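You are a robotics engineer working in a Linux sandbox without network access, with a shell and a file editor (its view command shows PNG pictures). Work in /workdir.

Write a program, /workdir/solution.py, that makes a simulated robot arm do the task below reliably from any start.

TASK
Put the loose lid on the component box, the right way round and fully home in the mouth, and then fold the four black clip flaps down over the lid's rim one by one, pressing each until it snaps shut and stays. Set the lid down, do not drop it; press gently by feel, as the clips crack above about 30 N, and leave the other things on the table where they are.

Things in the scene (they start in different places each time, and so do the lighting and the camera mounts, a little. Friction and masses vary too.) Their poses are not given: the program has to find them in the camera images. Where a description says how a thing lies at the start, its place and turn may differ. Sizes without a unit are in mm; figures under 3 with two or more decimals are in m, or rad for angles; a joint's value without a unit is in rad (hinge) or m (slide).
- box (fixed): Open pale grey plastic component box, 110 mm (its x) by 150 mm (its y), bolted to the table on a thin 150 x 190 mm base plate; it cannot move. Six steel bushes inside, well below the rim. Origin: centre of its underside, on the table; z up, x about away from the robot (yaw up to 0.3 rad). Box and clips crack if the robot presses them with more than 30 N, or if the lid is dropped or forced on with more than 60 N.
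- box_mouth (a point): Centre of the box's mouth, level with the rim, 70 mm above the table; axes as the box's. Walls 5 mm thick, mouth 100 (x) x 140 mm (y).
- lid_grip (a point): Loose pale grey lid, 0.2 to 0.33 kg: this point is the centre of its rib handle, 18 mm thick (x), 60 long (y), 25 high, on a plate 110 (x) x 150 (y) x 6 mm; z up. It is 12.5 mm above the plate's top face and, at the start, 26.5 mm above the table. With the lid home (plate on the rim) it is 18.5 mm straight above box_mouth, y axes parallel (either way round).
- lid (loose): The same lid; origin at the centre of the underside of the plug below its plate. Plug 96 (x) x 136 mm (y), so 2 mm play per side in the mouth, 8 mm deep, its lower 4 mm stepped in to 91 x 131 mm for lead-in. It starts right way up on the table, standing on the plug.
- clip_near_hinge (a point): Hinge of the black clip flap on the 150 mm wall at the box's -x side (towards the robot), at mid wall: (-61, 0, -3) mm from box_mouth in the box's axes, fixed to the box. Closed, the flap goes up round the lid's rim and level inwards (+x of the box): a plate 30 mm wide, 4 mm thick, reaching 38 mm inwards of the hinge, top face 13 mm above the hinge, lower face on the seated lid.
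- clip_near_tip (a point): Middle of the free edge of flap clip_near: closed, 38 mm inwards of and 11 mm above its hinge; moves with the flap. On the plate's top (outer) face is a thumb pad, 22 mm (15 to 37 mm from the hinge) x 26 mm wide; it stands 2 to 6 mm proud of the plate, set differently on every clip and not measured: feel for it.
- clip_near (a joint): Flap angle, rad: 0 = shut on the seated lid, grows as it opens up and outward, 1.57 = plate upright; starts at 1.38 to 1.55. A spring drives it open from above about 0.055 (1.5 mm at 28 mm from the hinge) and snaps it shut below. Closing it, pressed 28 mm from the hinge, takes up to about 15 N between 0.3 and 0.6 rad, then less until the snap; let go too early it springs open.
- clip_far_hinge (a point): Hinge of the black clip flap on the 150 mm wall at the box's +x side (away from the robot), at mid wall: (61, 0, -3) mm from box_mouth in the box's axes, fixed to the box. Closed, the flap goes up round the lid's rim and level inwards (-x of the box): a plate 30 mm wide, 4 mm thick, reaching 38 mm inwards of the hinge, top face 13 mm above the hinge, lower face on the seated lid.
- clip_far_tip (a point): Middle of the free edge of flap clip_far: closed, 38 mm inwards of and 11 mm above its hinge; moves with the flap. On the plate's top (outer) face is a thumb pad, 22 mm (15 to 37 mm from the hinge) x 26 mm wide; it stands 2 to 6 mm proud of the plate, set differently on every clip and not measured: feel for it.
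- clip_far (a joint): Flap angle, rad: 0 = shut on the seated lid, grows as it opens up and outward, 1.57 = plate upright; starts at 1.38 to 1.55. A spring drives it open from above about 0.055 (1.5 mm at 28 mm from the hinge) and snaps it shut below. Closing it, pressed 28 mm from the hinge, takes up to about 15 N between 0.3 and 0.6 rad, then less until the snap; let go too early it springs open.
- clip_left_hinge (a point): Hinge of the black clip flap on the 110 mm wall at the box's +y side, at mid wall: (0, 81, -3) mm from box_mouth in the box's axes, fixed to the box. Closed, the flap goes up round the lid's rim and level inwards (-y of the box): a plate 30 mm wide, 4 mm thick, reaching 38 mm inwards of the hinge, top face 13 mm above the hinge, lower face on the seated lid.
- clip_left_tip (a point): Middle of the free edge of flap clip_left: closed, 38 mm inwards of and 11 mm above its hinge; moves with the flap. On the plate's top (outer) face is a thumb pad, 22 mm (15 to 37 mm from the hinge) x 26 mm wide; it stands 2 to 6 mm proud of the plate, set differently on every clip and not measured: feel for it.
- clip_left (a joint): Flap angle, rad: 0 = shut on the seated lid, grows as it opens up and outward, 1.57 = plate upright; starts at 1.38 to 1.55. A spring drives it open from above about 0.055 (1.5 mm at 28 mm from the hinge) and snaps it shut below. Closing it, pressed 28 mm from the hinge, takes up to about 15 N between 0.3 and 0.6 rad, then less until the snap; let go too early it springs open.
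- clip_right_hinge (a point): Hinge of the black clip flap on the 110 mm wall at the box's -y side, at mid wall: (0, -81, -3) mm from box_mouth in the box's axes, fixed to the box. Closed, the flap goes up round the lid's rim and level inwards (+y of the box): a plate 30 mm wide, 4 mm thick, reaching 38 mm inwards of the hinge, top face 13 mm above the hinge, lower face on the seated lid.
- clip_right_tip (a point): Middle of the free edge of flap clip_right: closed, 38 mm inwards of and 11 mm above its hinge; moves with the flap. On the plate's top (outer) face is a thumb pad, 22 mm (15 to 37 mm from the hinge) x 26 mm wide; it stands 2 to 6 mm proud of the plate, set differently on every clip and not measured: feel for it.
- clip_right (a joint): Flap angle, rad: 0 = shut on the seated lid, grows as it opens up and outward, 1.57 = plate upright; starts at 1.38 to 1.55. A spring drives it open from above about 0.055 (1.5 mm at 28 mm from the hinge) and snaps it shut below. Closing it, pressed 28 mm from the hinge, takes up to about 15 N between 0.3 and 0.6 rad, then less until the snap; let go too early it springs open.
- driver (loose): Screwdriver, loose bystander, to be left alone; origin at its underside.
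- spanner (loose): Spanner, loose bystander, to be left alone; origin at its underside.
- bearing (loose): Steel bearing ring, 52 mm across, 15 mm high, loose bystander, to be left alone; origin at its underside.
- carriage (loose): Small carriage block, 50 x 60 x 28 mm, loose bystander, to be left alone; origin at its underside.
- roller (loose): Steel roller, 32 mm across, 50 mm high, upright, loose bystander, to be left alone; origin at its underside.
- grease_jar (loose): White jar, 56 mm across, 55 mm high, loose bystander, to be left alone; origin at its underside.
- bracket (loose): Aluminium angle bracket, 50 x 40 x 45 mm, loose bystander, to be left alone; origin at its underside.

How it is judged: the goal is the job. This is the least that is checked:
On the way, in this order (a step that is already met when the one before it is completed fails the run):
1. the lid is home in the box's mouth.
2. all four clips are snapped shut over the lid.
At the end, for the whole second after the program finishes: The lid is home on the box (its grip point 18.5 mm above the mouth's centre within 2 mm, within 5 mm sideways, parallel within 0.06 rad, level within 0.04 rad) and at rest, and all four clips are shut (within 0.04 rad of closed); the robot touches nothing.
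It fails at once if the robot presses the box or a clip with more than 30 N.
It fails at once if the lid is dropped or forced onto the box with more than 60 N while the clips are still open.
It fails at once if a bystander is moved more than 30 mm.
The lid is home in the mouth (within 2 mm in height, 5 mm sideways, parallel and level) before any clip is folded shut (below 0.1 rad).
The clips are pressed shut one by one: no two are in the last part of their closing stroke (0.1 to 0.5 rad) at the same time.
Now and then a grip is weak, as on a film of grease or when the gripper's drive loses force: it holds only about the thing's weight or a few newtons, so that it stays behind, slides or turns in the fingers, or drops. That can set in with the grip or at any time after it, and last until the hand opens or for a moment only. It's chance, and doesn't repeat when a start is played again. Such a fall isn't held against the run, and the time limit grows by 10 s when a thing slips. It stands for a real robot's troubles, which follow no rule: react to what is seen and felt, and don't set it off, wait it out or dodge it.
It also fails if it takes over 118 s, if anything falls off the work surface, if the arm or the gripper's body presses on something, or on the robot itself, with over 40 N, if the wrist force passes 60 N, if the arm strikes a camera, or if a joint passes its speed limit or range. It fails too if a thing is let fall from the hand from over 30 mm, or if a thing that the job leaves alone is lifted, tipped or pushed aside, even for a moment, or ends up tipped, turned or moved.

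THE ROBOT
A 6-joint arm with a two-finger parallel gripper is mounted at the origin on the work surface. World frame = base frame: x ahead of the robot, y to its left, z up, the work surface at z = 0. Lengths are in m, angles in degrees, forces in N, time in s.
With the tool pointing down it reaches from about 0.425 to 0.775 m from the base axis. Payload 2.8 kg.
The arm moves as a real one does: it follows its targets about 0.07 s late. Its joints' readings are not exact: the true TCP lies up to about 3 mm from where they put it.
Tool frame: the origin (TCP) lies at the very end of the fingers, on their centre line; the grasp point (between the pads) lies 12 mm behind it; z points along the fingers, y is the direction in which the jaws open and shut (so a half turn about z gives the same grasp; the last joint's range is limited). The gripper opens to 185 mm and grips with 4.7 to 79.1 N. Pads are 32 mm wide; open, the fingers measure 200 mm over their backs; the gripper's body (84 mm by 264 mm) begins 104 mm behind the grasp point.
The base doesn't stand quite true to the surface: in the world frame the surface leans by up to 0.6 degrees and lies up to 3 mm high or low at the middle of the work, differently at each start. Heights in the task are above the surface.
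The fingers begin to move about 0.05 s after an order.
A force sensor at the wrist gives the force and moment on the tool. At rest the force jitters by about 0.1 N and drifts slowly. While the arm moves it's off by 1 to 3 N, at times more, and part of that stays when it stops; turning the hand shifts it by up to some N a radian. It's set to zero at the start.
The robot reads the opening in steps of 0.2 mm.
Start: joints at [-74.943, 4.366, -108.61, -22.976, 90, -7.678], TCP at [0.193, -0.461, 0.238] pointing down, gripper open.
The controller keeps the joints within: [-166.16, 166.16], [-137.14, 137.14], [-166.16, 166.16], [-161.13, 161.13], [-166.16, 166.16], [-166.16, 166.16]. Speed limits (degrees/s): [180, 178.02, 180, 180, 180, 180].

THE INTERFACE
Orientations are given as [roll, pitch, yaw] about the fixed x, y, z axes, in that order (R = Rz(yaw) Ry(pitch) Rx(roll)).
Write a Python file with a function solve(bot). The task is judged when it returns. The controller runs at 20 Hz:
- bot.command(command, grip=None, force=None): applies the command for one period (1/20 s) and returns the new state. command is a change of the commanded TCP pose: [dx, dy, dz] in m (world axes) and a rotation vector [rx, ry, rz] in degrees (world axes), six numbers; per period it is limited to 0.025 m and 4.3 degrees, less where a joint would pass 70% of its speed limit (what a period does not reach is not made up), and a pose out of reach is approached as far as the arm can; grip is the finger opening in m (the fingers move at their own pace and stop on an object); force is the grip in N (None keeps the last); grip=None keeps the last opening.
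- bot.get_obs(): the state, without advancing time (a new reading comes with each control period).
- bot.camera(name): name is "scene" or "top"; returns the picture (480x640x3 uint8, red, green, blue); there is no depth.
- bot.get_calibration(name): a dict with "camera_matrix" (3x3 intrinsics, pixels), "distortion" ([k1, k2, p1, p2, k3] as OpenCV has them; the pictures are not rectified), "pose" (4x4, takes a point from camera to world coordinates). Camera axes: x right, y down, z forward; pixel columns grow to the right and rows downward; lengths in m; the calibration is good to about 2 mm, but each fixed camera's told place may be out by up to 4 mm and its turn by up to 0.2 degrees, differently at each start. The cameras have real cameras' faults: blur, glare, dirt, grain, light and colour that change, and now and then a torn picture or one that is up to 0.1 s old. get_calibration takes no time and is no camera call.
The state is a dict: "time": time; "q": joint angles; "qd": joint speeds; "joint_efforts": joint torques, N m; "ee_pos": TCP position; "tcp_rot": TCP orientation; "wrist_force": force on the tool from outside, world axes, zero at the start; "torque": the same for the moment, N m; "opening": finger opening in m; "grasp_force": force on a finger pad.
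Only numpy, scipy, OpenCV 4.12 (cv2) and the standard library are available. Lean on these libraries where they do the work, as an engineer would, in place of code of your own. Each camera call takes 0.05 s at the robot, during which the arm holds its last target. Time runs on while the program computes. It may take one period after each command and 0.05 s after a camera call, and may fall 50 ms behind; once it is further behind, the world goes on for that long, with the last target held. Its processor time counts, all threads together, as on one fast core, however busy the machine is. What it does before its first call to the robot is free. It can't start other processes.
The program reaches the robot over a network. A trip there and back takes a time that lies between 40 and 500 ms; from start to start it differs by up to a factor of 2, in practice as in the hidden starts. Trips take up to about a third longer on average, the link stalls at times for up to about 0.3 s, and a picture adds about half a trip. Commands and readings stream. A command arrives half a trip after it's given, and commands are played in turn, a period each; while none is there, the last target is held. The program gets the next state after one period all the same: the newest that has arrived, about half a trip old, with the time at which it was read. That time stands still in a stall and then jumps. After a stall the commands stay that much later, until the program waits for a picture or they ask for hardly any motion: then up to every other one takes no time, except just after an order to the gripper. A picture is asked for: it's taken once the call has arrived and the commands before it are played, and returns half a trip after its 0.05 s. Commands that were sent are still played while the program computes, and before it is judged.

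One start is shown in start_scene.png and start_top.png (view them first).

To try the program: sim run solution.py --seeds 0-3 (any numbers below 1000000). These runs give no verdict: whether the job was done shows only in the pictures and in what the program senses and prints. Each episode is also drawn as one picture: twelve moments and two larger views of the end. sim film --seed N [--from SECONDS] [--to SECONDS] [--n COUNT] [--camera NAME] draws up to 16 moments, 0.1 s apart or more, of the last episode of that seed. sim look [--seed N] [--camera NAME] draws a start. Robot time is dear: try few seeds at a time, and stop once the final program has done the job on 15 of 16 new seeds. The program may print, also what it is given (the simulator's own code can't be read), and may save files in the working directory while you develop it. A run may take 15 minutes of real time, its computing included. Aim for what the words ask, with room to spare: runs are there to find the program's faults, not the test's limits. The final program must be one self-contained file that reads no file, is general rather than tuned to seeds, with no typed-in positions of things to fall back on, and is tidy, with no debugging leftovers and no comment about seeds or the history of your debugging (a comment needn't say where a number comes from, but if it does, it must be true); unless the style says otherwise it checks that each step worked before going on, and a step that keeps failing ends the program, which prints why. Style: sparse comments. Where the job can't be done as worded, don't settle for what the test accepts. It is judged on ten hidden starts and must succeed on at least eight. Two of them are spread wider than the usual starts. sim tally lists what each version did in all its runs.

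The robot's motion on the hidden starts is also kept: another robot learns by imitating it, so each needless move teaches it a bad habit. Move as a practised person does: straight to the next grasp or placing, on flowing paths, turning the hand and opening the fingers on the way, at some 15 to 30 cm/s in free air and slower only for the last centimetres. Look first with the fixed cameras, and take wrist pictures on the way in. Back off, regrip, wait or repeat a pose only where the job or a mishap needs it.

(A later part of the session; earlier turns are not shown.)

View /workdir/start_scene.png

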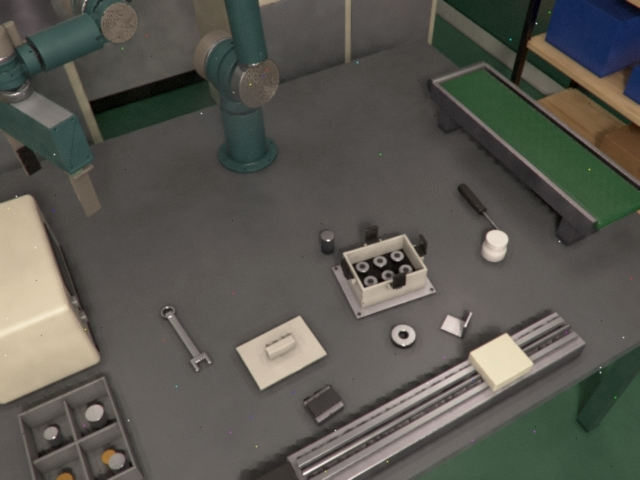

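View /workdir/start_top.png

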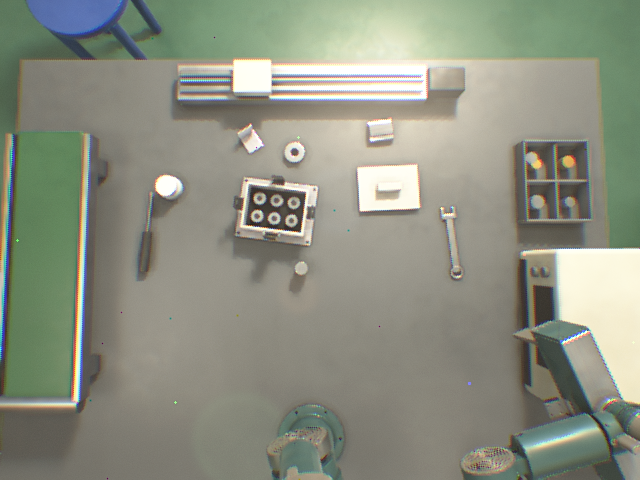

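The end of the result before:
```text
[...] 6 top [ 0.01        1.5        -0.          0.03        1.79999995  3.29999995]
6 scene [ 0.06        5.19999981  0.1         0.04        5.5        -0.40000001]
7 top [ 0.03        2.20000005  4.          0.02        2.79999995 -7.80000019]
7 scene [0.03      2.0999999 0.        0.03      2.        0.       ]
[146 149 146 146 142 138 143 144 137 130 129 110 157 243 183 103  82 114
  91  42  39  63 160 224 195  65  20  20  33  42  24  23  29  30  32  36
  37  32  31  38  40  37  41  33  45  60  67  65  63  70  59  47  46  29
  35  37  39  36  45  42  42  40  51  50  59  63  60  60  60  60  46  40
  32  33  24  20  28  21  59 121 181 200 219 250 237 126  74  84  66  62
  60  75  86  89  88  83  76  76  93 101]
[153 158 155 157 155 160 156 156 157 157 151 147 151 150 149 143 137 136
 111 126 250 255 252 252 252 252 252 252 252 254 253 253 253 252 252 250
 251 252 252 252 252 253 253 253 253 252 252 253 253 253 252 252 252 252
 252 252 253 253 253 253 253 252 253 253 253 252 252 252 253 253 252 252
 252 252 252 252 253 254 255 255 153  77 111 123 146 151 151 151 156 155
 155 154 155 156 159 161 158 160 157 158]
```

```bash
cd /workdir; cat > vis.py <<'E'
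import cv2
import numpy as np
from scipy.ndimage import map_coordinates
from scipy.optimize import least_squares
from scipy.spatial.transform import Rotation as Rot

cv2.setNumThreads(1)

MM = 0.001
UP = np.array([0.0, 0.0, 1.0])
RIM_Z = 70 * MM
BASE_Z = 4 * MM
PLUG = 8 * MM
PLATE_TOP = 14 * MM
HANDLE_TOP = 39 * MM
PLATE = np.array([55, 75]) * MM
MOUTH = np.array([50, 70]) * MM
BASE = np.array([75, 95]) * MM
SIDES = [np.array(v, float) for v in ((-1, 0, 0), (1, 0, 0), (0, 1, 0), (0, -1, 0))]
WORK_CENTRE = np.array([0.58, 0.0])
WORK_HALF = np.array([0.30, 0.46])


class Pose:
    def __init__(self, p, R):
        self.p, self.R = np.asarray(p, float), R

    @staticmethod
    def flat(x, y, z, yaw):
        return Pose([x, y, z], Rot.from_euler("z", yaw).as_matrix())

    def __call__(self, pts):
        return np.asarray(pts) @ self.R.T + self.p

    def local(self, pts):
        return (np.asarray(pts) - self.p) @ self.R

    def nudged(self, d):
        return Pose(self.p + d[:3], cv2.Rodrigues(np.asarray(d[3:6], float))[0] @ self.R)

    @property
    def yaw(self):
        return np.arctan2(self.R[1, 0], self.R[0, 0])


class View:
    def __init__(self, frames, cal):
        grey = np.mean([cv2.cvtColor(f, cv2.COLOR_RGB2GRAY) for f in frames], axis=0)
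        self.grey = cv2.GaussianBlur(grey.astype(np.float32), (0, 0), 0.5)
        self.K = np.asarray(cal["camera_matrix"], float)
        self.dist = np.asarray(cal["distortion"], float)
        T = np.asarray(cal["pose"], float)
        self.cam = Pose(T[:3, 3], T[:3, :3])

    def project(self, pts, cam=None):
        q = (cam or self.cam).local(pts)
        xy = q[..., :2] / q[..., 2:]
        r2 = np.sum(xy**2, axis=-1, keepdims=True)
        k1, k2, _, _, k3 = self.dist
        return xy * (1 + r2 * (k1 + r2 * (k2 + r2 * k3))) * np.diag(self.K)[:2] + self.K[:2, 2]


CELL = 3 * MM


def outline_scores(view, z, half, sign, yaws, centre, reach):
    """How well a level rectangle at height z fits, for every yaw and grid place."""
    n = np.round((reach + 0.12) / CELL).astype(int)
    gx, gy = np.meshgrid(np.arange(-n[0], n[0] + 1), np.arange(-n[1], n[1] + 1))
    uv = view.project(np.dstack([centre[0] + gx * CELL, centre[1] + gy * CELL, np.full(gx.shape, z)]))
    flat = cv2.remap(view.grey, uv.astype(np.float32), None, cv2.INTER_LINEAR, borderMode=cv2.BORDER_REPLICATE)
    m = np.round(reach / CELL).astype(int)
    hx, hy = np.round(half / CELL).astype(int)
    out = []
    for yaw in yaws:
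        c, s = np.cos(yaw), np.sin(yaw)
        R = np.array([[c, s], [-s, c]])
        k = (np.abs(R) @ m).astype(int) + [hx + 2, hy + 2]
        turned = cv2.warpAffine(flat, np.c_[R, k - R @ n], tuple(2 * k + 1))
        ex = cv2.blur(np.clip(cv2.Sobel(turned, -1, 1, 0) / 60, -1, 1), (1, 2 * hy - 1))
        ey = cv2.blur(np.clip(cv2.Sobel(turned, -1, 0, 1) / 60, -1, 1), (2 * hx - 1, 1))
        sides = [ex[hy:-hy, : -2 * hx], -ex[hy:-hy, 2 * hx :], ey[: -2 * hy, hx:-hx], -ey[2 * hy :, hx:-hx]]
        sides = [sign * e for e in sides]
        score = sum(sides) / 8 + np.minimum(np.minimum(*sides[:2]), np.minimum(*sides[2:])) / 2
        back = np.c_[R.T, m - R.T @ (k - [hx, hy])]
        out.append(cv2.warpAffine(score, back, tuple(2 * m + 1)))
    return np.array(out)


def search(views, z, half, sign, yaws, centre=WORK_CENTRE, reach=WORK_HALF, avoid=None):
    """Best rectangle over all views: its score and its pose as each view has it."""
    maps = [outline_scores(v, z, half, sign, yaws, centre, reach) for v in views]
    total = sum(np.array([cv2.dilate(s, np.ones((5, 5))) for s in m]) for m in maps) / len(views)
    xs = centre[0] + CELL * (np.arange(total.shape[2]) - total.shape[2] // 2)
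    ys = centre[1] + CELL * (np.arange(total.shape[1]) - total.shape[1] // 2)
    if avoid is not None:
        total[:, np.hypot(xs - avoid[0], ys[:, None] - avoid[1]) < 0.09] = -1
    a, j, i = np.unravel_index(total.argmax(), total.shape)
    j0, i0 = max(j - 2, 0), max(i - 2, 0)
    found = []
    for m in maps:
        near = m[a, j0 : j + 3, i0 : i + 3]
        dj, di = np.unravel_index(near.argmax(), near.shape)
        found.append((xs[i0 + di], ys[j0 + dj], yaws[a]))
    return total.max(), found


def side_points(half, z, side, gap=0.0):
    """Points along one side of a level rectangle, and the side's direction."""
    along = np.cross(UP, side)
    length = np.abs(along[:2]) @ half - 5 * MM
    t = np.linspace(-length, length, int(length / (2 * MM)))
    t = t[np.abs(t) >= gap]
    return side * (np.abs(side[:2]) @ half) + UP * z + np.outer(t, along)


def hidden(pts, eye, lo, hi):
    """Which points lie behind the axis-parallel block lo..hi as seen from eye."""
    ray = eye - pts
    a, b = (np.asarray(lo) - pts) / ray, (np.asarray(hi) - pts) / ray
    return np.maximum(np.minimum(a, b).max(axis=1), 0) < np.maximum(a, b).min(axis=1)


def behind_box(pts, eye, body=True, clips=True):
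    out = np.zeros(len(pts), bool)
    if body:
        out |= hidden(pts, eye, [*-PLATE - 4 * MM, 0], [*PLATE + 4 * MM, RIM_Z])
    for side in SIDES if clips else ():
        mid = side * (np.abs(side[:2]) @ PLATE + 14 * MM) + UP * (RIM_Z + 15 * MM)
        size = np.where(side[:2] != 0, 12 * MM, 20 * MM)
        out |= hidden(pts, eye, mid - [*size, 24 * MM], mid + [*size, 24 * MM])
    return out


def stack(edges):
    """(points, outward direction, polarity) per edge -> one array of each."""
    return (np.vstack([p for p, _, _ in edges]),
            np.vstack([np.tile(s, (len(p), 1)) for p, s, _ in edges]),
            np.concatenate([np.full(len(p), k) for p, _, k in edges]))


def box_edges(eye):
    edges = []
    for side in SIDES:
        for half, polarity in ((MOUTH, -1), (PLATE, 1)):
            pts = side_points(half, RIM_Z, side)
            edges.append((pts[~behind_box(pts, eye, body=False)], side, polarity))
        pts = side_points(BASE, BASE_Z, side)
        edges.append((pts[~behind_box(pts, eye)], side, 1))
    return stack(edges)


def lid_edges(eye):
    edges = []
    for side in SIDES:
        facing = side @ eye > np.abs(side[:2]) @ PLATE
        edges.append((side_points(PLATE, PLATE_TOP, side), side, 1))
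    return stack(edges)


def measure(view, pose, edges, span, cam=None):
    """Find each model edge point in the picture: model points, pixels, normals, polarity."""
    pts, out, polarity = edges
    uv = view.project(pose(pts), cam)
    tangent = view.project(pose(pts + MM * np.cross(UP, out)), cam) - uv
    tangent /= np.linalg.norm(tangent, axis=1, keepdims=True)
    normal = tangent[:, ::-1] * [1, -1]
    normal *= np.sign(np.sum(normal * (view.project(pose(pts + MM * out), cam) - uv), axis=1))[:, None]
    s = np.arange(-span - 0.5, span + 0.51, 0.25)
    profile = 0
    for t in (-1, 0, 1):
        at = (uv + t * tangent)[:, None] + s[:, None] * normal[:, None]
        profile = profile + map_coordinates(view.grey, [at[..., 1], at[..., 0]], order=1, mode="nearest") / 3
    step = (profile[:, :-4] - profile[:, 4:]) * polarity[:, None]
    best = step.argmax(axis=1)
    ok = (best > 0) & (best < step.shape[1] - 1) & (step.max(axis=1) > 5)
    rows, best = np.flatnonzero(ok), best[ok]
    a, b, c = (step[rows, best + k] for k in (-1, 0, 1))
    shift = s[best + 2] + 0.125 * (a - c) / np.minimum(a - 2 * b + c, -1e-6)
    return pts[ok], uv[ok] + shift[:, None] * normal[ok], normal[ok], polarity[ok]


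def misfit(view, pose, seen, cam=None):
    pts, uv, normal, _ = seen
    return np.sum((uv - view.project(pose(pts), cam)) * normal, axis=1)


def track(view, pose, model, cam=None, spans=(3, 2, 1.25)):
    """Slide and turn a level model onto its edges in one picture."""
    edges = model(pose.local((cam or view.cam).p))
    for span in spans:
        seen = measure(view, pose, edges, span, cam)
        moved = lambda d: pose.nudged([d[0] * MM, d[1] * MM, 0, 0, 0, d[2] * 0.01])
        fit = least_squares(lambda d: np.r_[misfit(view, moved(d), seen, cam), d / 30], np.zeros(3),
                            loss="cauchy", f_scale=0.5, ftol=1e-3)
        pose = moved(fit.x)
    return pose, seen, np.sum(np.abs(fit.fun[:-3]) < 0.8) / len(edges[0])
E
cat > t1.py <<'E'
import pickle,glob,time
from vis import *
np.set_printoptions(precision=2,suppress=True,linewidth=200)
fs=sorted(glob.glob('data/s*.pkl'))
tiles=[]
for f in fs:
    d=pickle.load(open(f,'rb'))
    V=[View(d[c][:1],d[c+'_cal']) for c in('top','scene')]
    t=time.process_time()
    sb,b=search(V,RIM_Z,MOUTH,-1,np.radians(np.arange(-32,33,4)))
    sl,l=search(V,PLATE_TOP,PLATE,1,np.radians(np.arange(-88,90,4)),avoid=b[0])
    t1=time.process_time()-t
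    print(f,sb,sl,t1)
    row=[]
    for F,model in((b,box_edges),(l,lid_edges)):
        P=[]
        for v,(x,y,a) in zip(V,F):
            p,seen,q=track(v,Pose.flat(x,y,0,a),model);P.append(p)
            r=misfit(v,p,seen)
            print('   ',p.p*1e3,np.degrees(p.yaw).round(2),'q %.2f'%q,'med %.2f rms %.2f'%(np.median(r*seen[3]),r.std()))
            c=v.project(p([0,0,.03]));S=4
            im=cv2.cvtColor(cv2.resize(cv2.getRectSubPix(v.grey,(120,120),tuple(np.round(c)+.5)),None,fx=S,fy=S,interpolation=cv2.INTER_CUBIC).clip(0,255).astype('u1'),cv2.COLOR_GRAY2BGR)
            for u,col in((v.project(p(seen[0])),(0,255,0)),(seen[1],(0,0,255))):
                for w in u: cv2.circle(im,tuple(np.round((w-np.round(c)+59.5)*S-.5).astype(int)),1,col,-1)
            row.append(im)
        print('   diff',(P[1].p-P[0].p)*1e3,np.degrees(P[1].yaw-P[0].yaw))
    print(time.process_time()-t)
    tiles.append(np.hstack(row))
cv2.imwrite('z.png',np.vstack([tiles[i] for i in(0,3,6)]))
E
python3 t1.py
```

View /workdir/z.png

```text
data/s0_106.pkl 0.54426146 1.0 0.8298203830000002
    [ 522.73 -189.55    0.  ] 2.73 q 0.90 med 0.18 rms 0.35
    [ 524.86 -188.18    0.  ] 2.93 q 0.95 med 0.01 rms 0.28
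   diff [2.13 1.37 0.  ] 0.19572949997540187
    [457.75 221.56   0.  ] -8.14 q 1.00 med 0.24 rms 0.15
    [460.75 220.47   0.  ] -7.95 q 1.00 med 0.10 rms 0.08
   diff [ 3.   -1.09  0.  ] 0.18757093095681668
0.9440862560000001
data/s1_262.pkl 0.72909653 1.0 0.8130838070000004
    [548.62 205.3    0.  ] -13.99 q 0.80 med 0.22 rms 0.36
    [541.59 208.81   0.  ] -13.73 q 0.99 med 0.18 rms 0.35
   diff [-7.03  3.51  0.  ] 0.2620449730927689
    [ 633.97 -164.42    0.  ] 0.14 q 1.00 med 0.20 rms 0.21
    [ 629.86 -162.13    0.  ] 0.53 q 1.00 med 0.06 rms 0.09
   diff [-4.11  2.29  0.  ] 0.39738518232562053
0.9272671700000004
data/s2_227.pkl 0.69569576 0.99998534 0.6625546689999999
    [544.19 211.39   0.  ] -16.76 q 0.70 med 0.21 rms 0.38
    [546.62 210.61   0.  ] -16.99 q 0.39 med 0.08 rms 0.33
   diff [ 2.43 -0.78  0.  ] -0.2354993236287088
    [ 462.6  -160.25    0.  ] -11.48 q 1.00 med 0.31 rms 0.13
    [ 450.85 -159.05    0.  ] -11.35 q 1.00 med 0.33 rms 0.11
   diff [-11.75   1.2    0.  ] 0.13371674563720468
0.7439649760000004
data/s3_193.pkl 0.56226534 1.0 0.5779689540000001
    [ 612.65 -163.66    0.  ] 15.47 q 0.87 med 0.21 rms 0.35
    [ 617.77 -169.62    0.  ] 15.47 q 1.00 med 0.03 rms 0.31
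   diff [ 5.12 -5.96  0.  ] 0.004069265842354993
    [463.85 275.18   0.  ] -3.68 q 1.00 med 0.26 rms 0.21
    [468.93 268.38   0.  ] -3.86 q 1.00 med 0.05 rms 0.09
   diff [ 5.08 -6.8   0.  ] -0.18665635976112302
0.6643554150000002
data/s4_210.pkl 0.6019242 1.0 0.5155953340000003
    [ 515.75 -212.68    0.  ] 6.75 q 0.75 med 0.20 rms 0.36
    [ 516.29 -209.68    0.  ] 6.89 q 0.87 med 0.05 rms 0.23
   diff [0.55 3.   0.  ] 0.13732398550239172
    [669.29 126.77   0.  ] -23.44 q 1.00 med 0.25 rms 0.11
    [671.29 128.84   0.  ] -23.59 q 0.97 med 0.15 rms 0.22
   diff [1.99 2.07 0.  ] -0.1445949520842875
0.5996009549999997
data/s5_230.pkl 0.6860969 1.0 0.5475976330000005
    [543.86 121.6    0.  ] -14.62 q 0.81 med 0.15 rms 0.33
    [538.67 125.18   0.  ] -14.45 q 0.97 med 0.27 rms 0.29
   diff [-5.19  3.58  0.  ] 0.17350748095909138
    [554.46 -91.91   0.  ] -11.33 q 1.00 med 0.11 rms 0.13
    [551.32 -88.97   0.  ] -11.23 q 1.00 med 0.24 rms 0.13
   diff [-3.14  2.94  0.  ] 0.09817990313886121
0.646995778
data/s6_484.pkl 0.60567063 1.0 0.5215886649999995
    [507.55 137.43   0.  ] 11.71 q 0.73 med 0.27 rms 0.44
    [505.59 135.06   0.  ] 12.08 q 0.97 med 0.20 rms 0.32
   diff [-1.97 -2.37  0.  ] 0.3759547516537138
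    [614.27 -39.75   0.  ] 11.27 q 1.00 med 0.26 rms 0.13
    [615.18 -42.25   0.  ] 11.87 q 1.00 med 0.12 rms 0.11
   diff [ 0.91 -2.5   0.  ] 0.6018610880681035
0.611265918
data/s7_440.pkl 0.7171567 1.0 0.5465793589999999
    [ 480.74 -211.7     0.  ] -9.42 q 0.84 med 0.22 rms 0.42
    [ 478.92 -208.3     0.  ] -9.31 q 1.00 med 0.15 rms 0.31
   diff [-1.81  3.4   0.  ] 0.1114486486546145
    [572.6   84.02   0.  ] -3.5 q 1.00 med 0.31 rms 0.20
    [571.1   87.93   0.  ] -3.44 q 1.00 med 0.37 rms 0.10
   diff [-1.51  3.91  0.  ] 0.06035423926320627
0.6301446520000002
```

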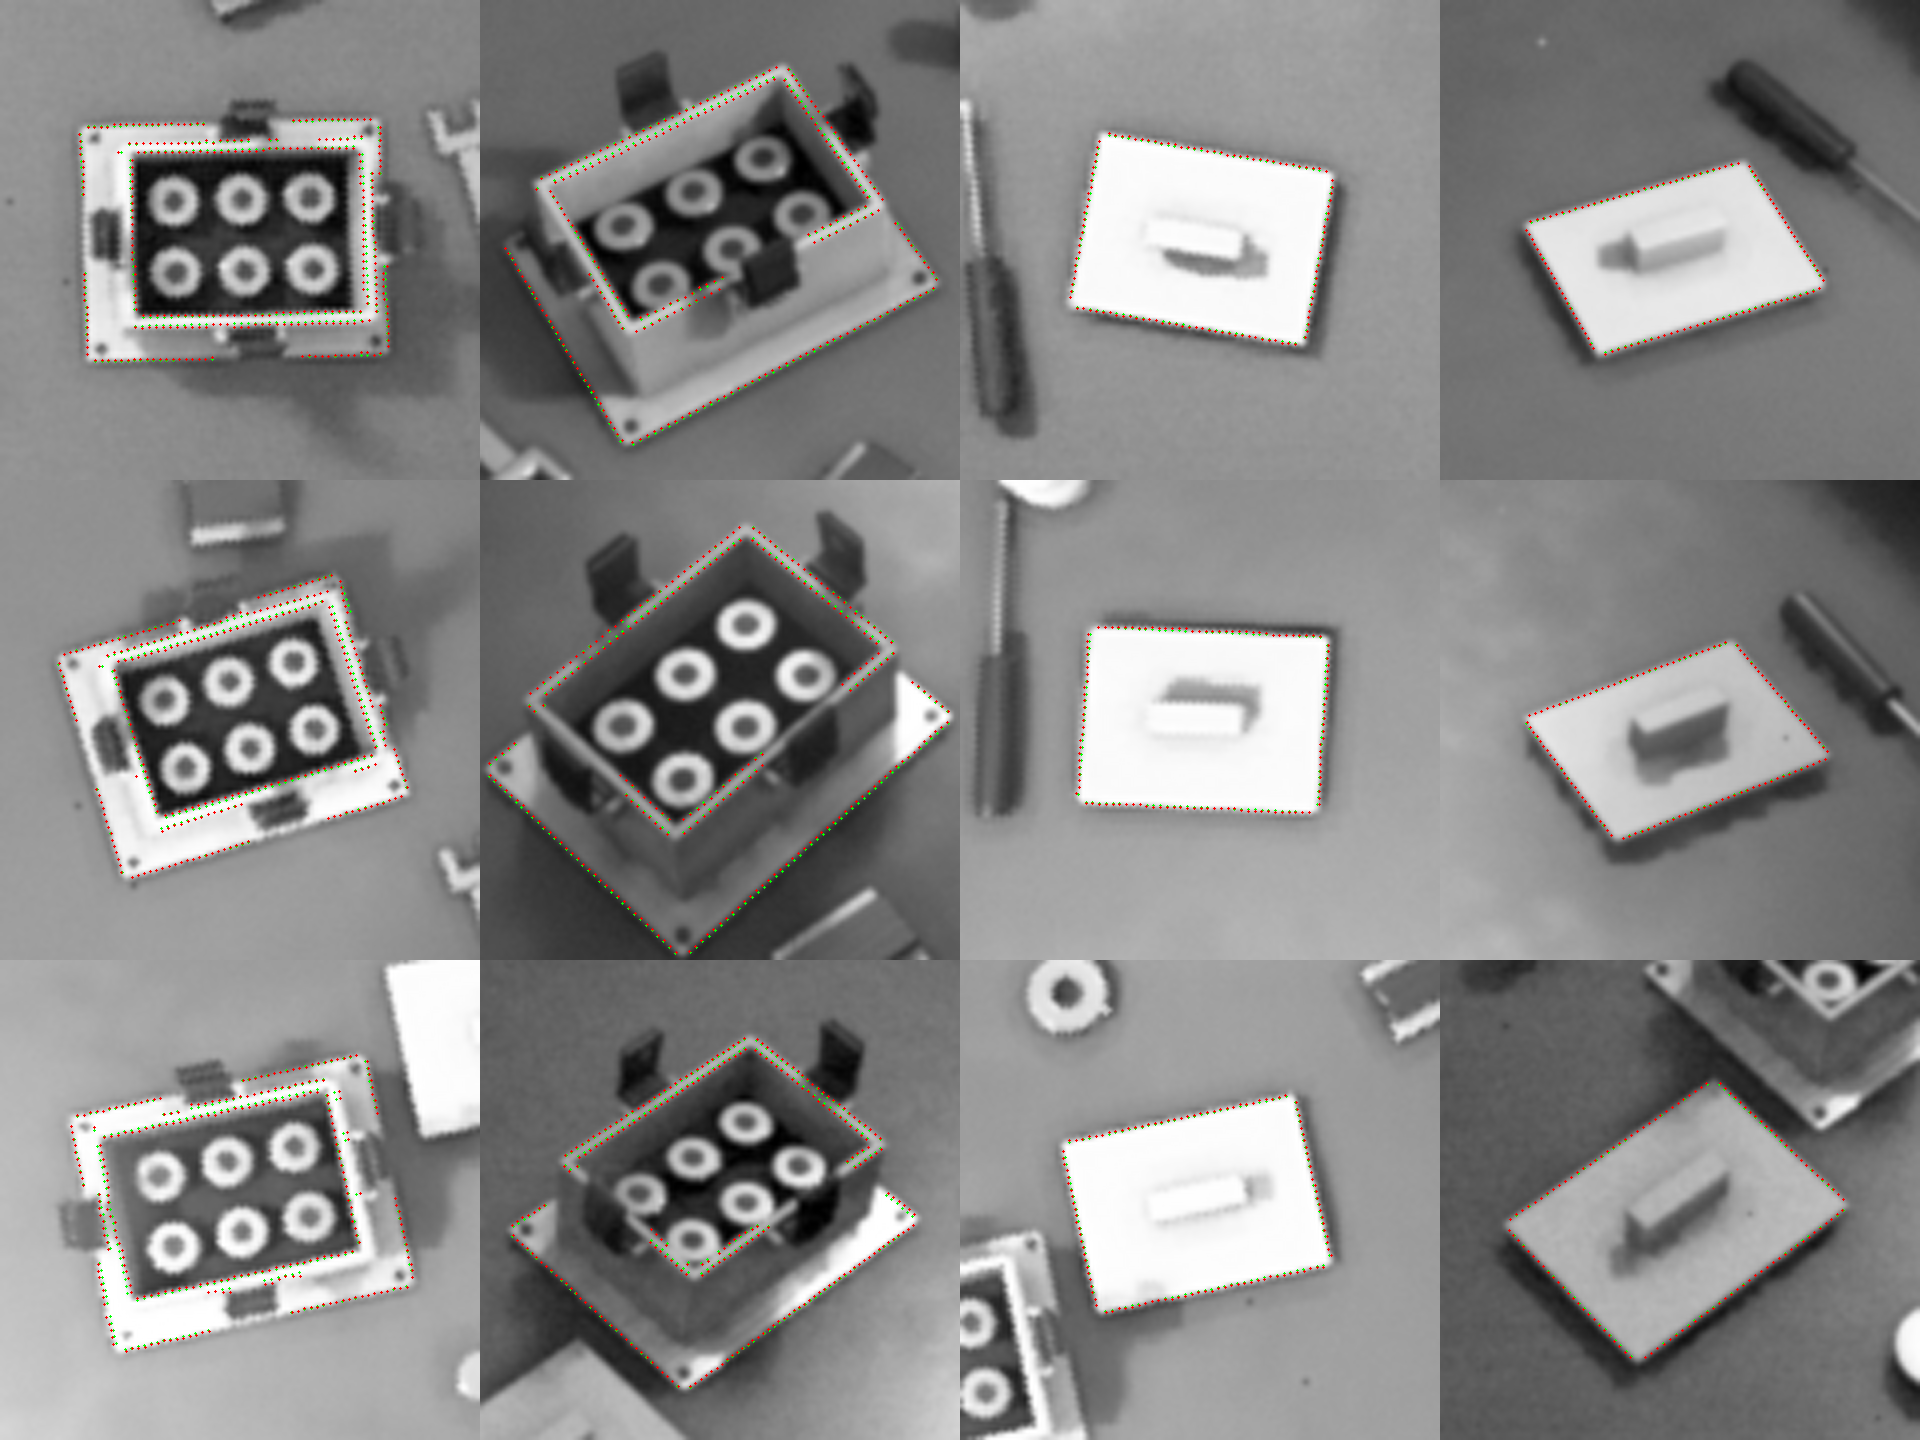

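```bash
cd /workdir; sed -i 's/for i in(0,3,6)/for i in(2,1,4)/' t1.py; python3 t1.py >/dev/null
```

View /workdir/z.png

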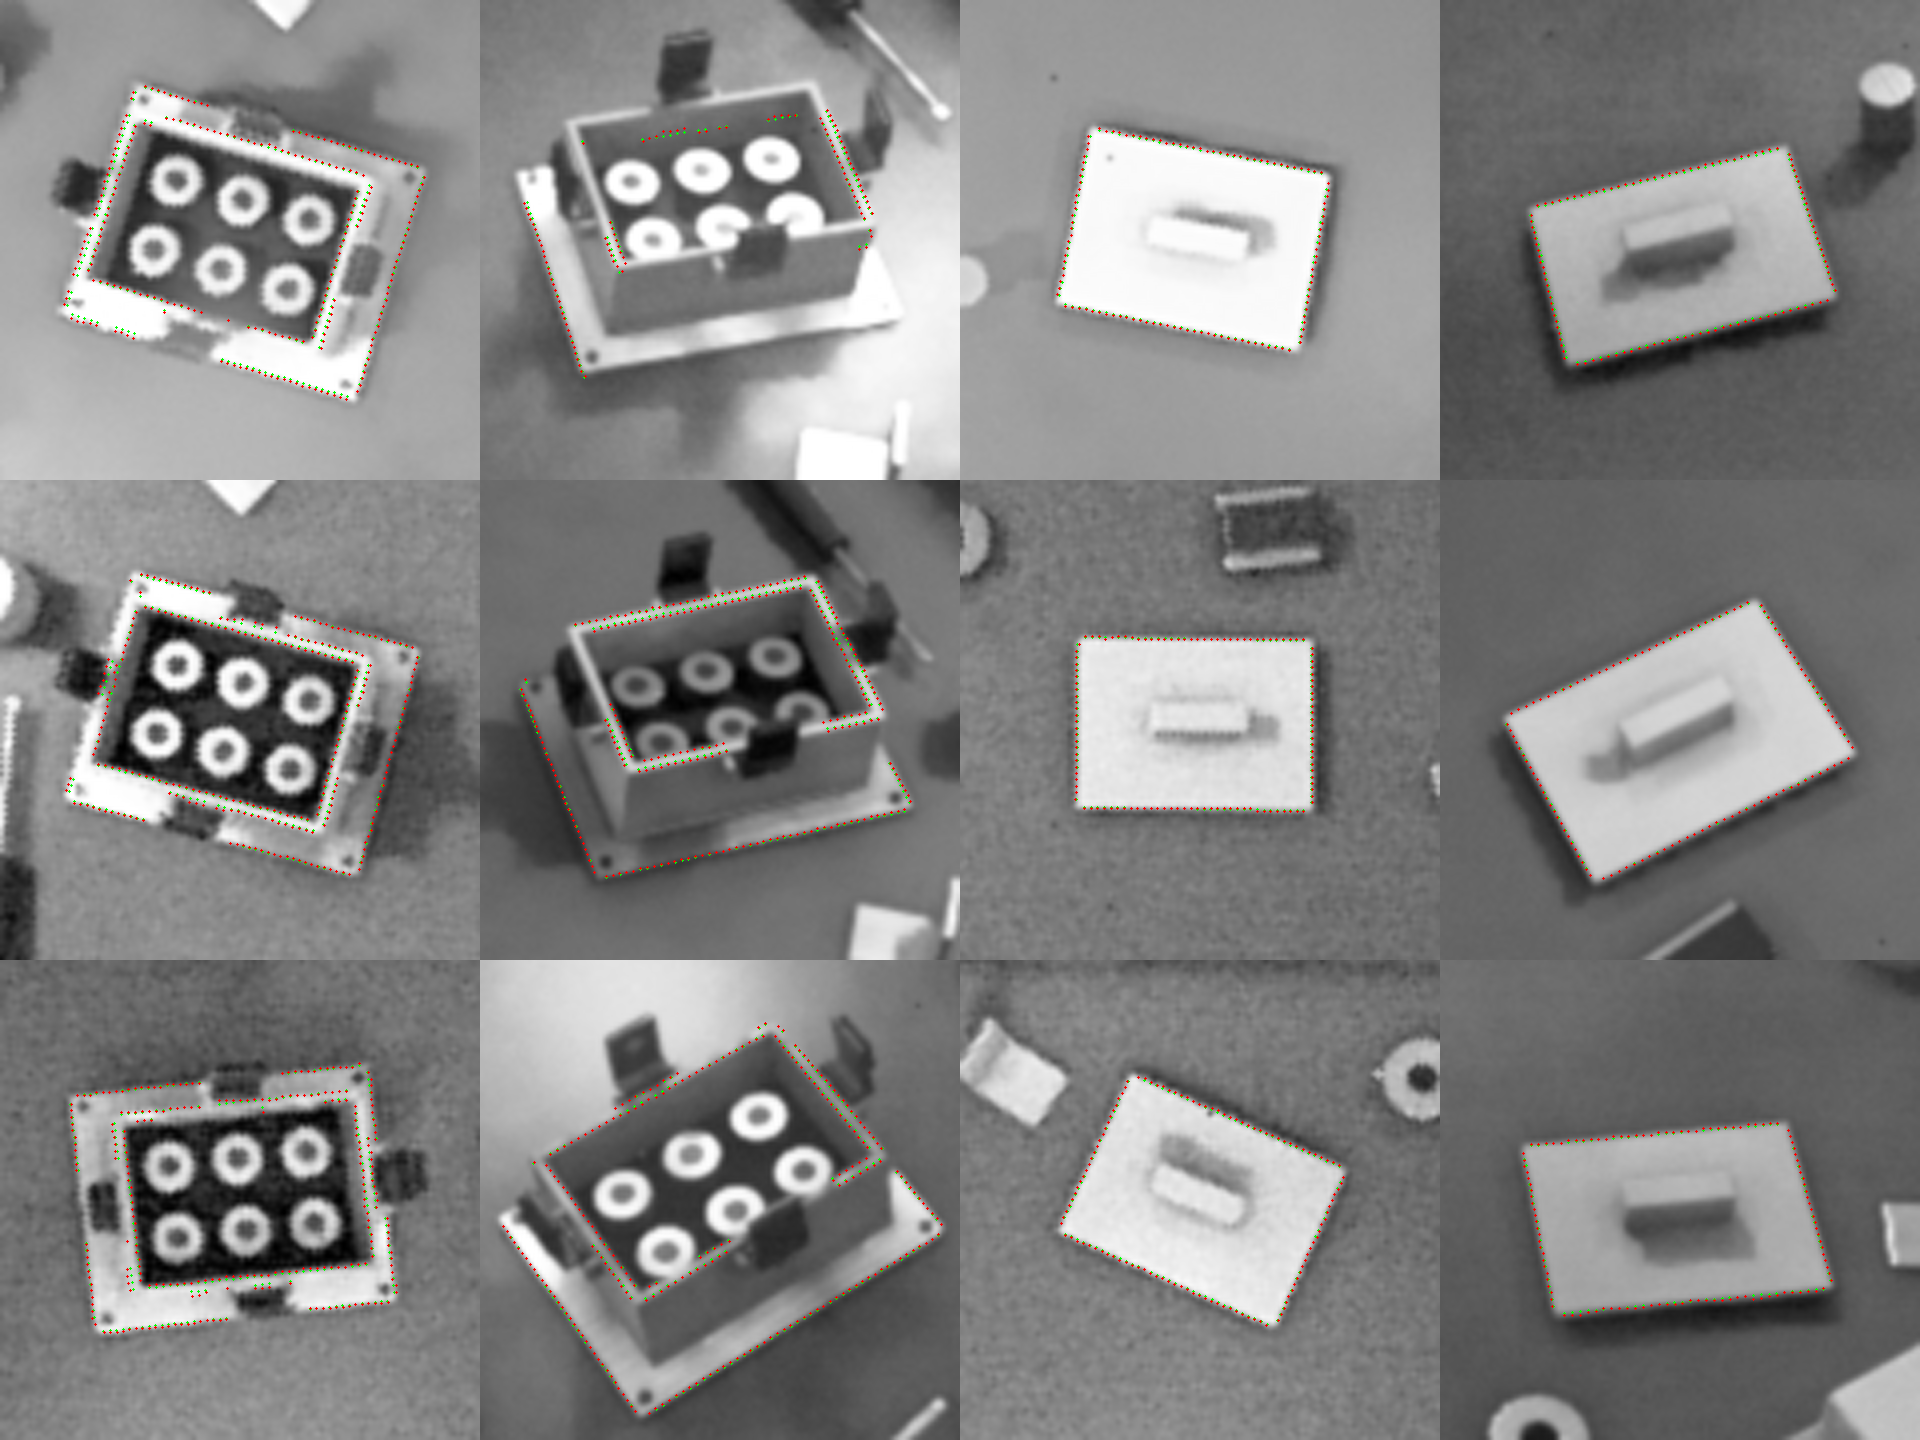

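```bash
cd /workdir; python3 - <<'E'
s=open('vis.py').read()
a=s.index('def search(');b=s.index('def side_points')
s=s[:a]+'''def search(views, z, half, sign, yaws, centre=WORK_CENTRE, reach=WORK_HALF, avoid=None):
    """Place and yaw of the level rectangle that fits best over all views."""
    total = 0
    for view in views:
        maps = outline_scores(view, z, half, sign, yaws, centre, reach)
        total = total + np.array([cv2.dilate(m, np.ones((7, 7))) + m / 10 for m in maps])
    xs = centre[0] + CELL * (np.arange(total.shape[2]) - total.shape[2] // 2)
    ys = centre[1] + CELL * (np.arange(total.shape[1]) - total.shape[1] // 2)
    if avoid is not None:
        total[:, np.hypot(xs - avoid[0], ys[:, None] - avoid[1]) < 0.09] = -1
    a, j, i = np.unravel_index(total.argmax(), total.shape)
    return xs[i], ys[j], yaws[a]


'''+s[b:]
a=s.index('def lid_edges')
s=s[:a]+'''def lid_edges(eye):
    return stack([(side_points(PLATE, PLATE_TOP, side), side, 1) for side in SIDES])


def image_edges(view, pose, edges):
    """Pixels of the model's edge points and their normals, from bright to dark."""
    pts, out, polarity = edges
    uv = view.project(pose(pts))
    normal = (view.project(pose(pts + MM * np.cross(UP, out))) - uv)[:, ::-1] * [1, -1]
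    sign = np.sign(np.sum(normal * (view.project(pose(pts + MM * out)) - uv), axis=1)) * polarity
    return uv, normal * (sign / np.linalg.norm(normal, axis=1))[:, None]


def sample(view, at):
    return cv2.remap(view.grey, at.astype(np.float32), None, cv2.INTER_LINEAR, borderMode=cv2.BORDER_REPLICATE)


def best_shift(view, pose, edges, reach):
    """The shift in the picture, up to reach pixels, that lays the model on the most edge."""
    uv, normal = image_edges(view, pose, edges)
    shifts = np.mgrid[-reach : reach + 1, -reach : reach + 1].reshape(2, -1).T
    at = uv + shifts[:, None]
    step = sample(view, at - 0.7 * normal) - sample(view, at + 0.7 * normal)
    return shifts[np.tanh(step / 20).mean(axis=1).argmax()]


def measure(view, pose, edges, span, shift=0):
    """Find each model edge point in the picture: model points, pixels, normals."""
    uv, normal = image_edges(view, pose, edges)
    uv = uv + shift
    tangent = normal[:, ::-1] * [1, -1]
    s = np.arange(-span - 0.5, span + 0.51, 0.25)
    profile = sum(sample(view, (uv + t * tangent)[:, None] + s[:, None] * normal[:, None]) for t in (-1, 0, 1)) / 3
    step = profile[:, :-4] - profile[:, 4:]
    best = step.argmax(axis=1)
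    ok = (best > 0) & (best < step.shape[1] - 1) & (step.max(axis=1) > 5)
    rows, best = np.flatnonzero(ok), best[ok]
    a, b, c = (step[rows, best + k] for k in (-1, 0, 1))
    offset = s[best + 2] + 0.125 * (a - c) / np.minimum(a - 2 * b + c, -1e-6)
    return edges[0][ok], uv[ok] + offset[:, None] * normal[ok], normal[ok]


def misfit(view, pose, seen, cam=None):
    pts, uv, normal = seen
    return np.sum((uv - view.project(pose(pts), cam)) * normal, axis=1) - EDGE_BLOOM


def soften(r):
    """Edge residuals with outliers tamed, weighted for their being correlated."""
    return np.sign(r) * np.sqrt(np.log1p((r / 0.5) ** 2)) * EDGE_WEIGHT


def fit_pose(views, pose, edges, sigma, reach):
    """Lay a model on its edges in the views; sigma says how far each coordinate may go."""
    shifts = [best_shift(v, pose, e, reach) for v, e in zip(views, edges)]
    moved = lambda d: pose.nudged(d * sigma)
    d = np.zeros(6)
    for span in (3, 2, 1.25):
        seen = [measure(v, moved(d), e, span, s) for v, e, s in zip(views, edges, shifts)]
        errors = lambda d: np.concatenate([misfit(v, moved(d), s) for v, s in zip(views, seen)])
        d = least_squares(lambda d: np.r_[soften(errors(d)), d], d, method="lm", ftol=1e-3).x
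        shifts = [0] * len(views)
    share = [np.sum(np.abs(misfit(v, moved(d), s)) < 0.8) / len(e[0]) for v, s, e in zip(views, seen, edges)]
    return moved(d), seen, share


def survey(views):
    """Find box and lid on the table, and bring the cameras' told poses into agreement."""
    box = search(views, RIM_Z, MOUTH, -1, np.radians(np.arange(-32, 33, 4)))
    lid = search(views, PLATE_TOP, PLATE, 1, np.radians(np.arange(-60, 61, 4)), avoid=box)
    sigma = np.array([20 * MM, 20 * MM, 1e-6, 1e-6, 1e-6, 0.1])
    seen, shares = [], []
    for (x, y, yaw), model in ((box, box_edges), (lid, lid_edges)):
        pose = Pose.flat(x, y, 0, yaw)
        fits = [fit_pose([v], pose, [model(pose.local(v.cam.p))], sigma, 8) for v in views]
        seen.append([f[1][0] if f[2][0] > 0.5 else [a[:0] for a in f[1][0]] for f in fits])
        shares.append([f[2][0] for f in fits])

    def unpack(d):
        cams = [v.cam.nudged(c * CAMERA_SIGMA) for v, c in zip(views, d[:12].reshape(2, 6))]
        table = Pose([*WORK_CENTRE, 0], np.eye(3)).nudged(np.r_[0, 0, d[12:15] * TABLE_SIGMA, 0])
        things = []
        for start, change in zip((box, lid), d[15:].reshape(2, 3)):
            x, y, yaw = start + change * [0.05, 0.05, 0.2]
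            things.append(Pose(table(np.r_[[x, y] - WORK_CENTRE, 0]), table.R @ Pose.flat(0, 0, 0, yaw).R))
        return cams, things

    def errors(d):
        cams, things = unpack(d)
        return np.concatenate([misfit(v, t, s, c) for t, ss in zip(things, seen) for v, s, c in zip(views, ss, cams)])

    d = least_squares(lambda d: np.r_[errors(d) * 0.5, d], np.zeros(21), method="lm", ftol=1e-3).x
    d = least_squares(lambda d: np.r_[soften(errors(d)), d], d, method="lm", ftol=1e-3).x
    cams, things = unpack(d)
    return cams, things, shares, d
'''
s=s.replace('from scipy.ndimage import map_coordinates\n','').replace('''CELL = 3 * MM
''','''CELL = 3 * MM
EDGE_BLOOM = 0.2
EDGE_WEIGHT = 0.5
CAMERA_SIGMA = np.r_[[2.5 * MM] * 3, [0.002] * 3]
TABLE_SIGMA = np.array([1.8 * MM, 0.005, 0.005])
''')
open('vis.py','w').write(s)
E
cat > t1.py <<'E'
import pickle,glob,time
from vis import *
np.set_printoptions(precision=2,suppress=True,linewidth=200)
for f in sorted(glob.glob('data/s*.pkl')):
  d=pickle.load(open(f,'rb'))
  for k in range(2):
    V=[View(d[c][k:k+1],d[c+'_cal']) for c in('top','scene')]
    t=time.process_time()
    cams,(b,l),sh,x=survey(V)
    print(f,b.p*1e3,np.degrees(b.yaw).round(2),l.p*1e3,np.degrees(l.yaw).round(2),np.ravel(sh),'%.2f'%(time.process_time()-t))
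  print('    ',x[:15])
E
python3 t1.py
cat > exp1_body.py <<'E'

import pickle
LOG=[]
class Arm:
    def __init__(s,bot):
        s.bot=bot; s.o=bot.get_obs(); s.p=np.array(s.o['ee_pos']); s.R=Rot.from_euler('xyz',s.o['tcp_rot'],degrees=True); s.tag=''
    def step(s,p=None,R=None,grip=None,force=None):
        p=s.p if p is None else p; R=s.R if R is None else R
        s.o=s.bot.command(np.r_[p-s.p,(R*s.R.inv()).as_rotvec(degrees=True)],grip=grip,force=force); s.p=np.array(p);s.R=R
        LOG.append((s.tag,s.p,s.o))
    def go(s,p,R=None,T=1,grip=None):
        p0,R0=s.p,s.R; w=((R or R0)*R0.inv()).as_rotvec(); n=int(T*20)
        for i in range(1,n+1):
            u=i/n;u=u**3*(10-15*u+6*u*u); s.step(p0+(p-p0)*u,Rot.from_rotvec(w*u)*R0,grip)
    def wait(s,n,**k):
        for i in range(n): s.step(**k)
    def touch(s,v,F,maxd):
        f0=s.o['wrist_force'][2]
        for i in range(int(maxd/v*20)):
            s.step(s.p-UP*v/20)
            if s.o['wrist_force'][2]-f0>F: break
def solve(bot):
    names=('top','scene'); cal=[bot.get_calibration(c) for c in names]
    pics={}
    def look(tag):
        pics[tag]=[bot.camera(c) for c in names]
        return [View([p],k) for p,k in zip(pics[tag],cal)]
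    V=look('start'); cams,(box,lid),sh,_=survey(V)
    a=Arm(bot); print(a.o['time'],box.p,lid.p)
    tool=lambda P:Rot.from_matrix(P.R)*Rot.from_euler('xyz',[180,0,-90],degrees=True)
    a.tag='go';a.go(np.array([.48,-.25,.22]),tool(lid),2,grip=.05); a.go(lid([0,0,.15]),T=2.5); a.go(lid([0,0,.025]),T=1.2); a.wait(10)
    a.tag='touch';a.touch(.004,4,.02);a.wait(10); a.go(a.p+UP*.004,T=.4)
    a.tag='grip';a.wait(20,grip=0,force=40); look('grip'); gz=lid.local(a.p)[2]
    a.tag='carry';a.go(a.p+UP*.12,T=1);a.go(box([0,0,.115+gz]),tool(box),2.5);a.wait(10);look('hover');hp=a.o['ee_pos']
    a.tag='down';a.go(box([0,0,.078+gz]),T=1);a.wait(10);look('low')
    a.tag='seat';a.touch(.004,4,.025);a.wait(15);look('seat')
    pickle.dump((LOG,pics,cal,[(c.p,c.R) for c in cams+[box,lid]],gz),open('data/e%d.pkl'%int(box.p[0]*1e3),'wb'))
E
cat vis.py exp1_body.py > exp1.py; sim run exp1.py --seeds 0-2
```

```text
data/s0_106.pkl [ 520.36 -187.8    -2.34] 2.85 [455.41 223.54  -1.92] -8.1 [0.91 0.99 1.   1.  ] 0.65
data/s0_106.pkl [ 520.4  -187.73   -2.34] 2.84 [455.45 223.65  -1.99] -8.12 [0.92 1.   1.   1.  ] 0.65
     [-0.44  0.44 -0.12  0.29  0.57 -0.06  0.45 -0.44  1.62  0.19  0.53  0.2  -1.08  0.25 -0.54]
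data/s1_262.pkl [544.85 207.59   0.28] -14.0 [ 630.93 -163.02   -2.15] 0.26 [0.83 0.99 1.   1.  ] 0.58
data/s1_262.pkl [544.83 207.72   0.23] -14.01 [ 630.84 -162.98   -2.29] 0.27 [0.82 0.99 1.   1.  ] 0.59
     [-0.76  0.37  0.3   0.26  0.72  0.47  0.77 -0.38  0.61 -0.58 -0.31 -0.46 -0.66  1.38 -0.1 ]
data/s2_227.pkl [539.09 211.6    2.58] -16.73 [ 458.53 -160.43    0.09] -11.49 [0.77 0.91 1.   1.  ] 0.57
data/s2_227.pkl [538.92 211.71   2.41] -16.75 [ 458.34 -160.43   -0.16] -11.5 [0.78 0.91 1.   1.  ] 0.63
     [-0.95  0.08  0.   -0.1   0.83  0.29  0.95 -0.07 -0.61 -0.66 -1.2  -0.52  0.44  1.46  0.37]
data/s3_193.pkl [ 612.82 -165.98   -3.31] 15.44 [463.95 274.11  -1.38] -3.75 [0.88 0.93 1.   1.  ] 0.60
data/s3_193.pkl [ 612.86 -165.99   -3.34] 15.43 [463.96 274.18  -1.48] -3.73 [0.89 0.93 1.   1.  ] 0.57
     [-0.16 -0.24  0.76 -0.46 -0.05 -0.44  0.17  0.24  1.38  0.71  0.22  0.23 -1.54  0.45  1.16]
data/s4_210.pkl [ 515.13 -211.32   -0.35] 6.79 [669.72 128.15  -1.12] -23.47 [0.77 0.87 1.   1.  ] 0.61
data/s4_210.pkl [ 515.   -211.32   -0.42] 6.78 [669.63 128.25  -1.15] -23.49 [0.77 0.87 1.   1.  ] 0.59
     [-0.03  0.3   0.02  0.31  0.03 -0.49  0.03 -0.29  0.54 -0.11 -0.15  0.65 -0.4   0.02  1.  ]
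data/s5_230.pkl [542.32 123.6   -0.12] -14.58 [553.81 -90.28  -0.93] -11.3 [0.84 0.98 1.   1.  ] 0.60
data/s5_230.pkl [542.3  123.58  -0.08] -14.58 [553.79 -90.29  -0.9 ] -11.3 [0.85 0.98 1.   1.  ] 0.63
     [-0.27  0.23  0.69  0.37  0.22  0.75  0.27 -0.23 -0.21 -0.69 -0.57 -0.68 -0.35  0.74  0.46]
data/s6_484.pkl [506.1  137.41  -0.13] 11.75 [614.25 -39.96  -1.95] 11.5 [0.77 0.97 1.   1.  ] 0.60
data/s6_484.pkl [506.15 137.37  -0.13] 11.75 [614.27 -39.99  -1.93] 11.52 [0.77 0.97 1.   1.  ] 0.59
     [-0.21 -0.07  0.4  -0.15  0.09  0.91  0.21  0.06  0.74 -0.24 -0.04 -1.01 -0.83  1.57  0.76]
data/s7_440.pkl [ 478.96 -210.59   -1.64] -9.43 [571.36  85.44  -0.34] -3.48 [0.88 1.   1.   1.  ] 0.55
data/s7_440.pkl [ 478.91 -210.54   -1.71] -9.42 [571.34  85.55  -0.46] -3.5 [0.89 1.   1.   1.  ] 0.51
     [-0.23  0.42  0.38  0.18  0.46 -0.44  0.23 -0.42  0.25 -0.37 -0.36  0.63 -0.46  0.85  0.01]
seed 0: ran (25.75 s, 0.35 s of it while the program computed)
  peaks (forces smoothed over 0.04 s; joint_speed as a share of its limit): {'wrist_N': 14.99, 'joint_speed': 0.39}
  printed:
    0.8833 [0.53891557 0.21172238 0.00238222] [ 4.58313318e-01 -1.60439694e-01 -1.95450630e-04]
seed 1: ran (26.63 s, 0.33 s of it while the program computed)
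  peaks (forces smoothed over 0.04 s; joint_speed as a share of its limit): {'wrist_N': 16.14, 'joint_speed': 0.36}
  printed:
    0.9333 [ 0.61282173 -0.16596052 -0.00331445] [ 0.46394472  0.27413377 -0.00138882]
seed 2: ran (25.75 s, 0.38 s of it while the program computed)
  peaks (forces smoothed over 0.04 s; joint_speed as a share of its limit): {'wrist_N': 14.79, 'joint_speed': 0.33}
  printed:
    1.0667 [5.44827495e-01 2.07689023e-01 1.98425428e-04] [ 0.6308888  -0.16301839 -0.00231314]
seed 0 drawn, picture: /workdir/pics/film_11_0.png
seed 1 drawn, picture: /workdir/pics/film_11_1.png
seed 2 drawn, picture: /workdir/pics/film_11_2.png
3 run
```

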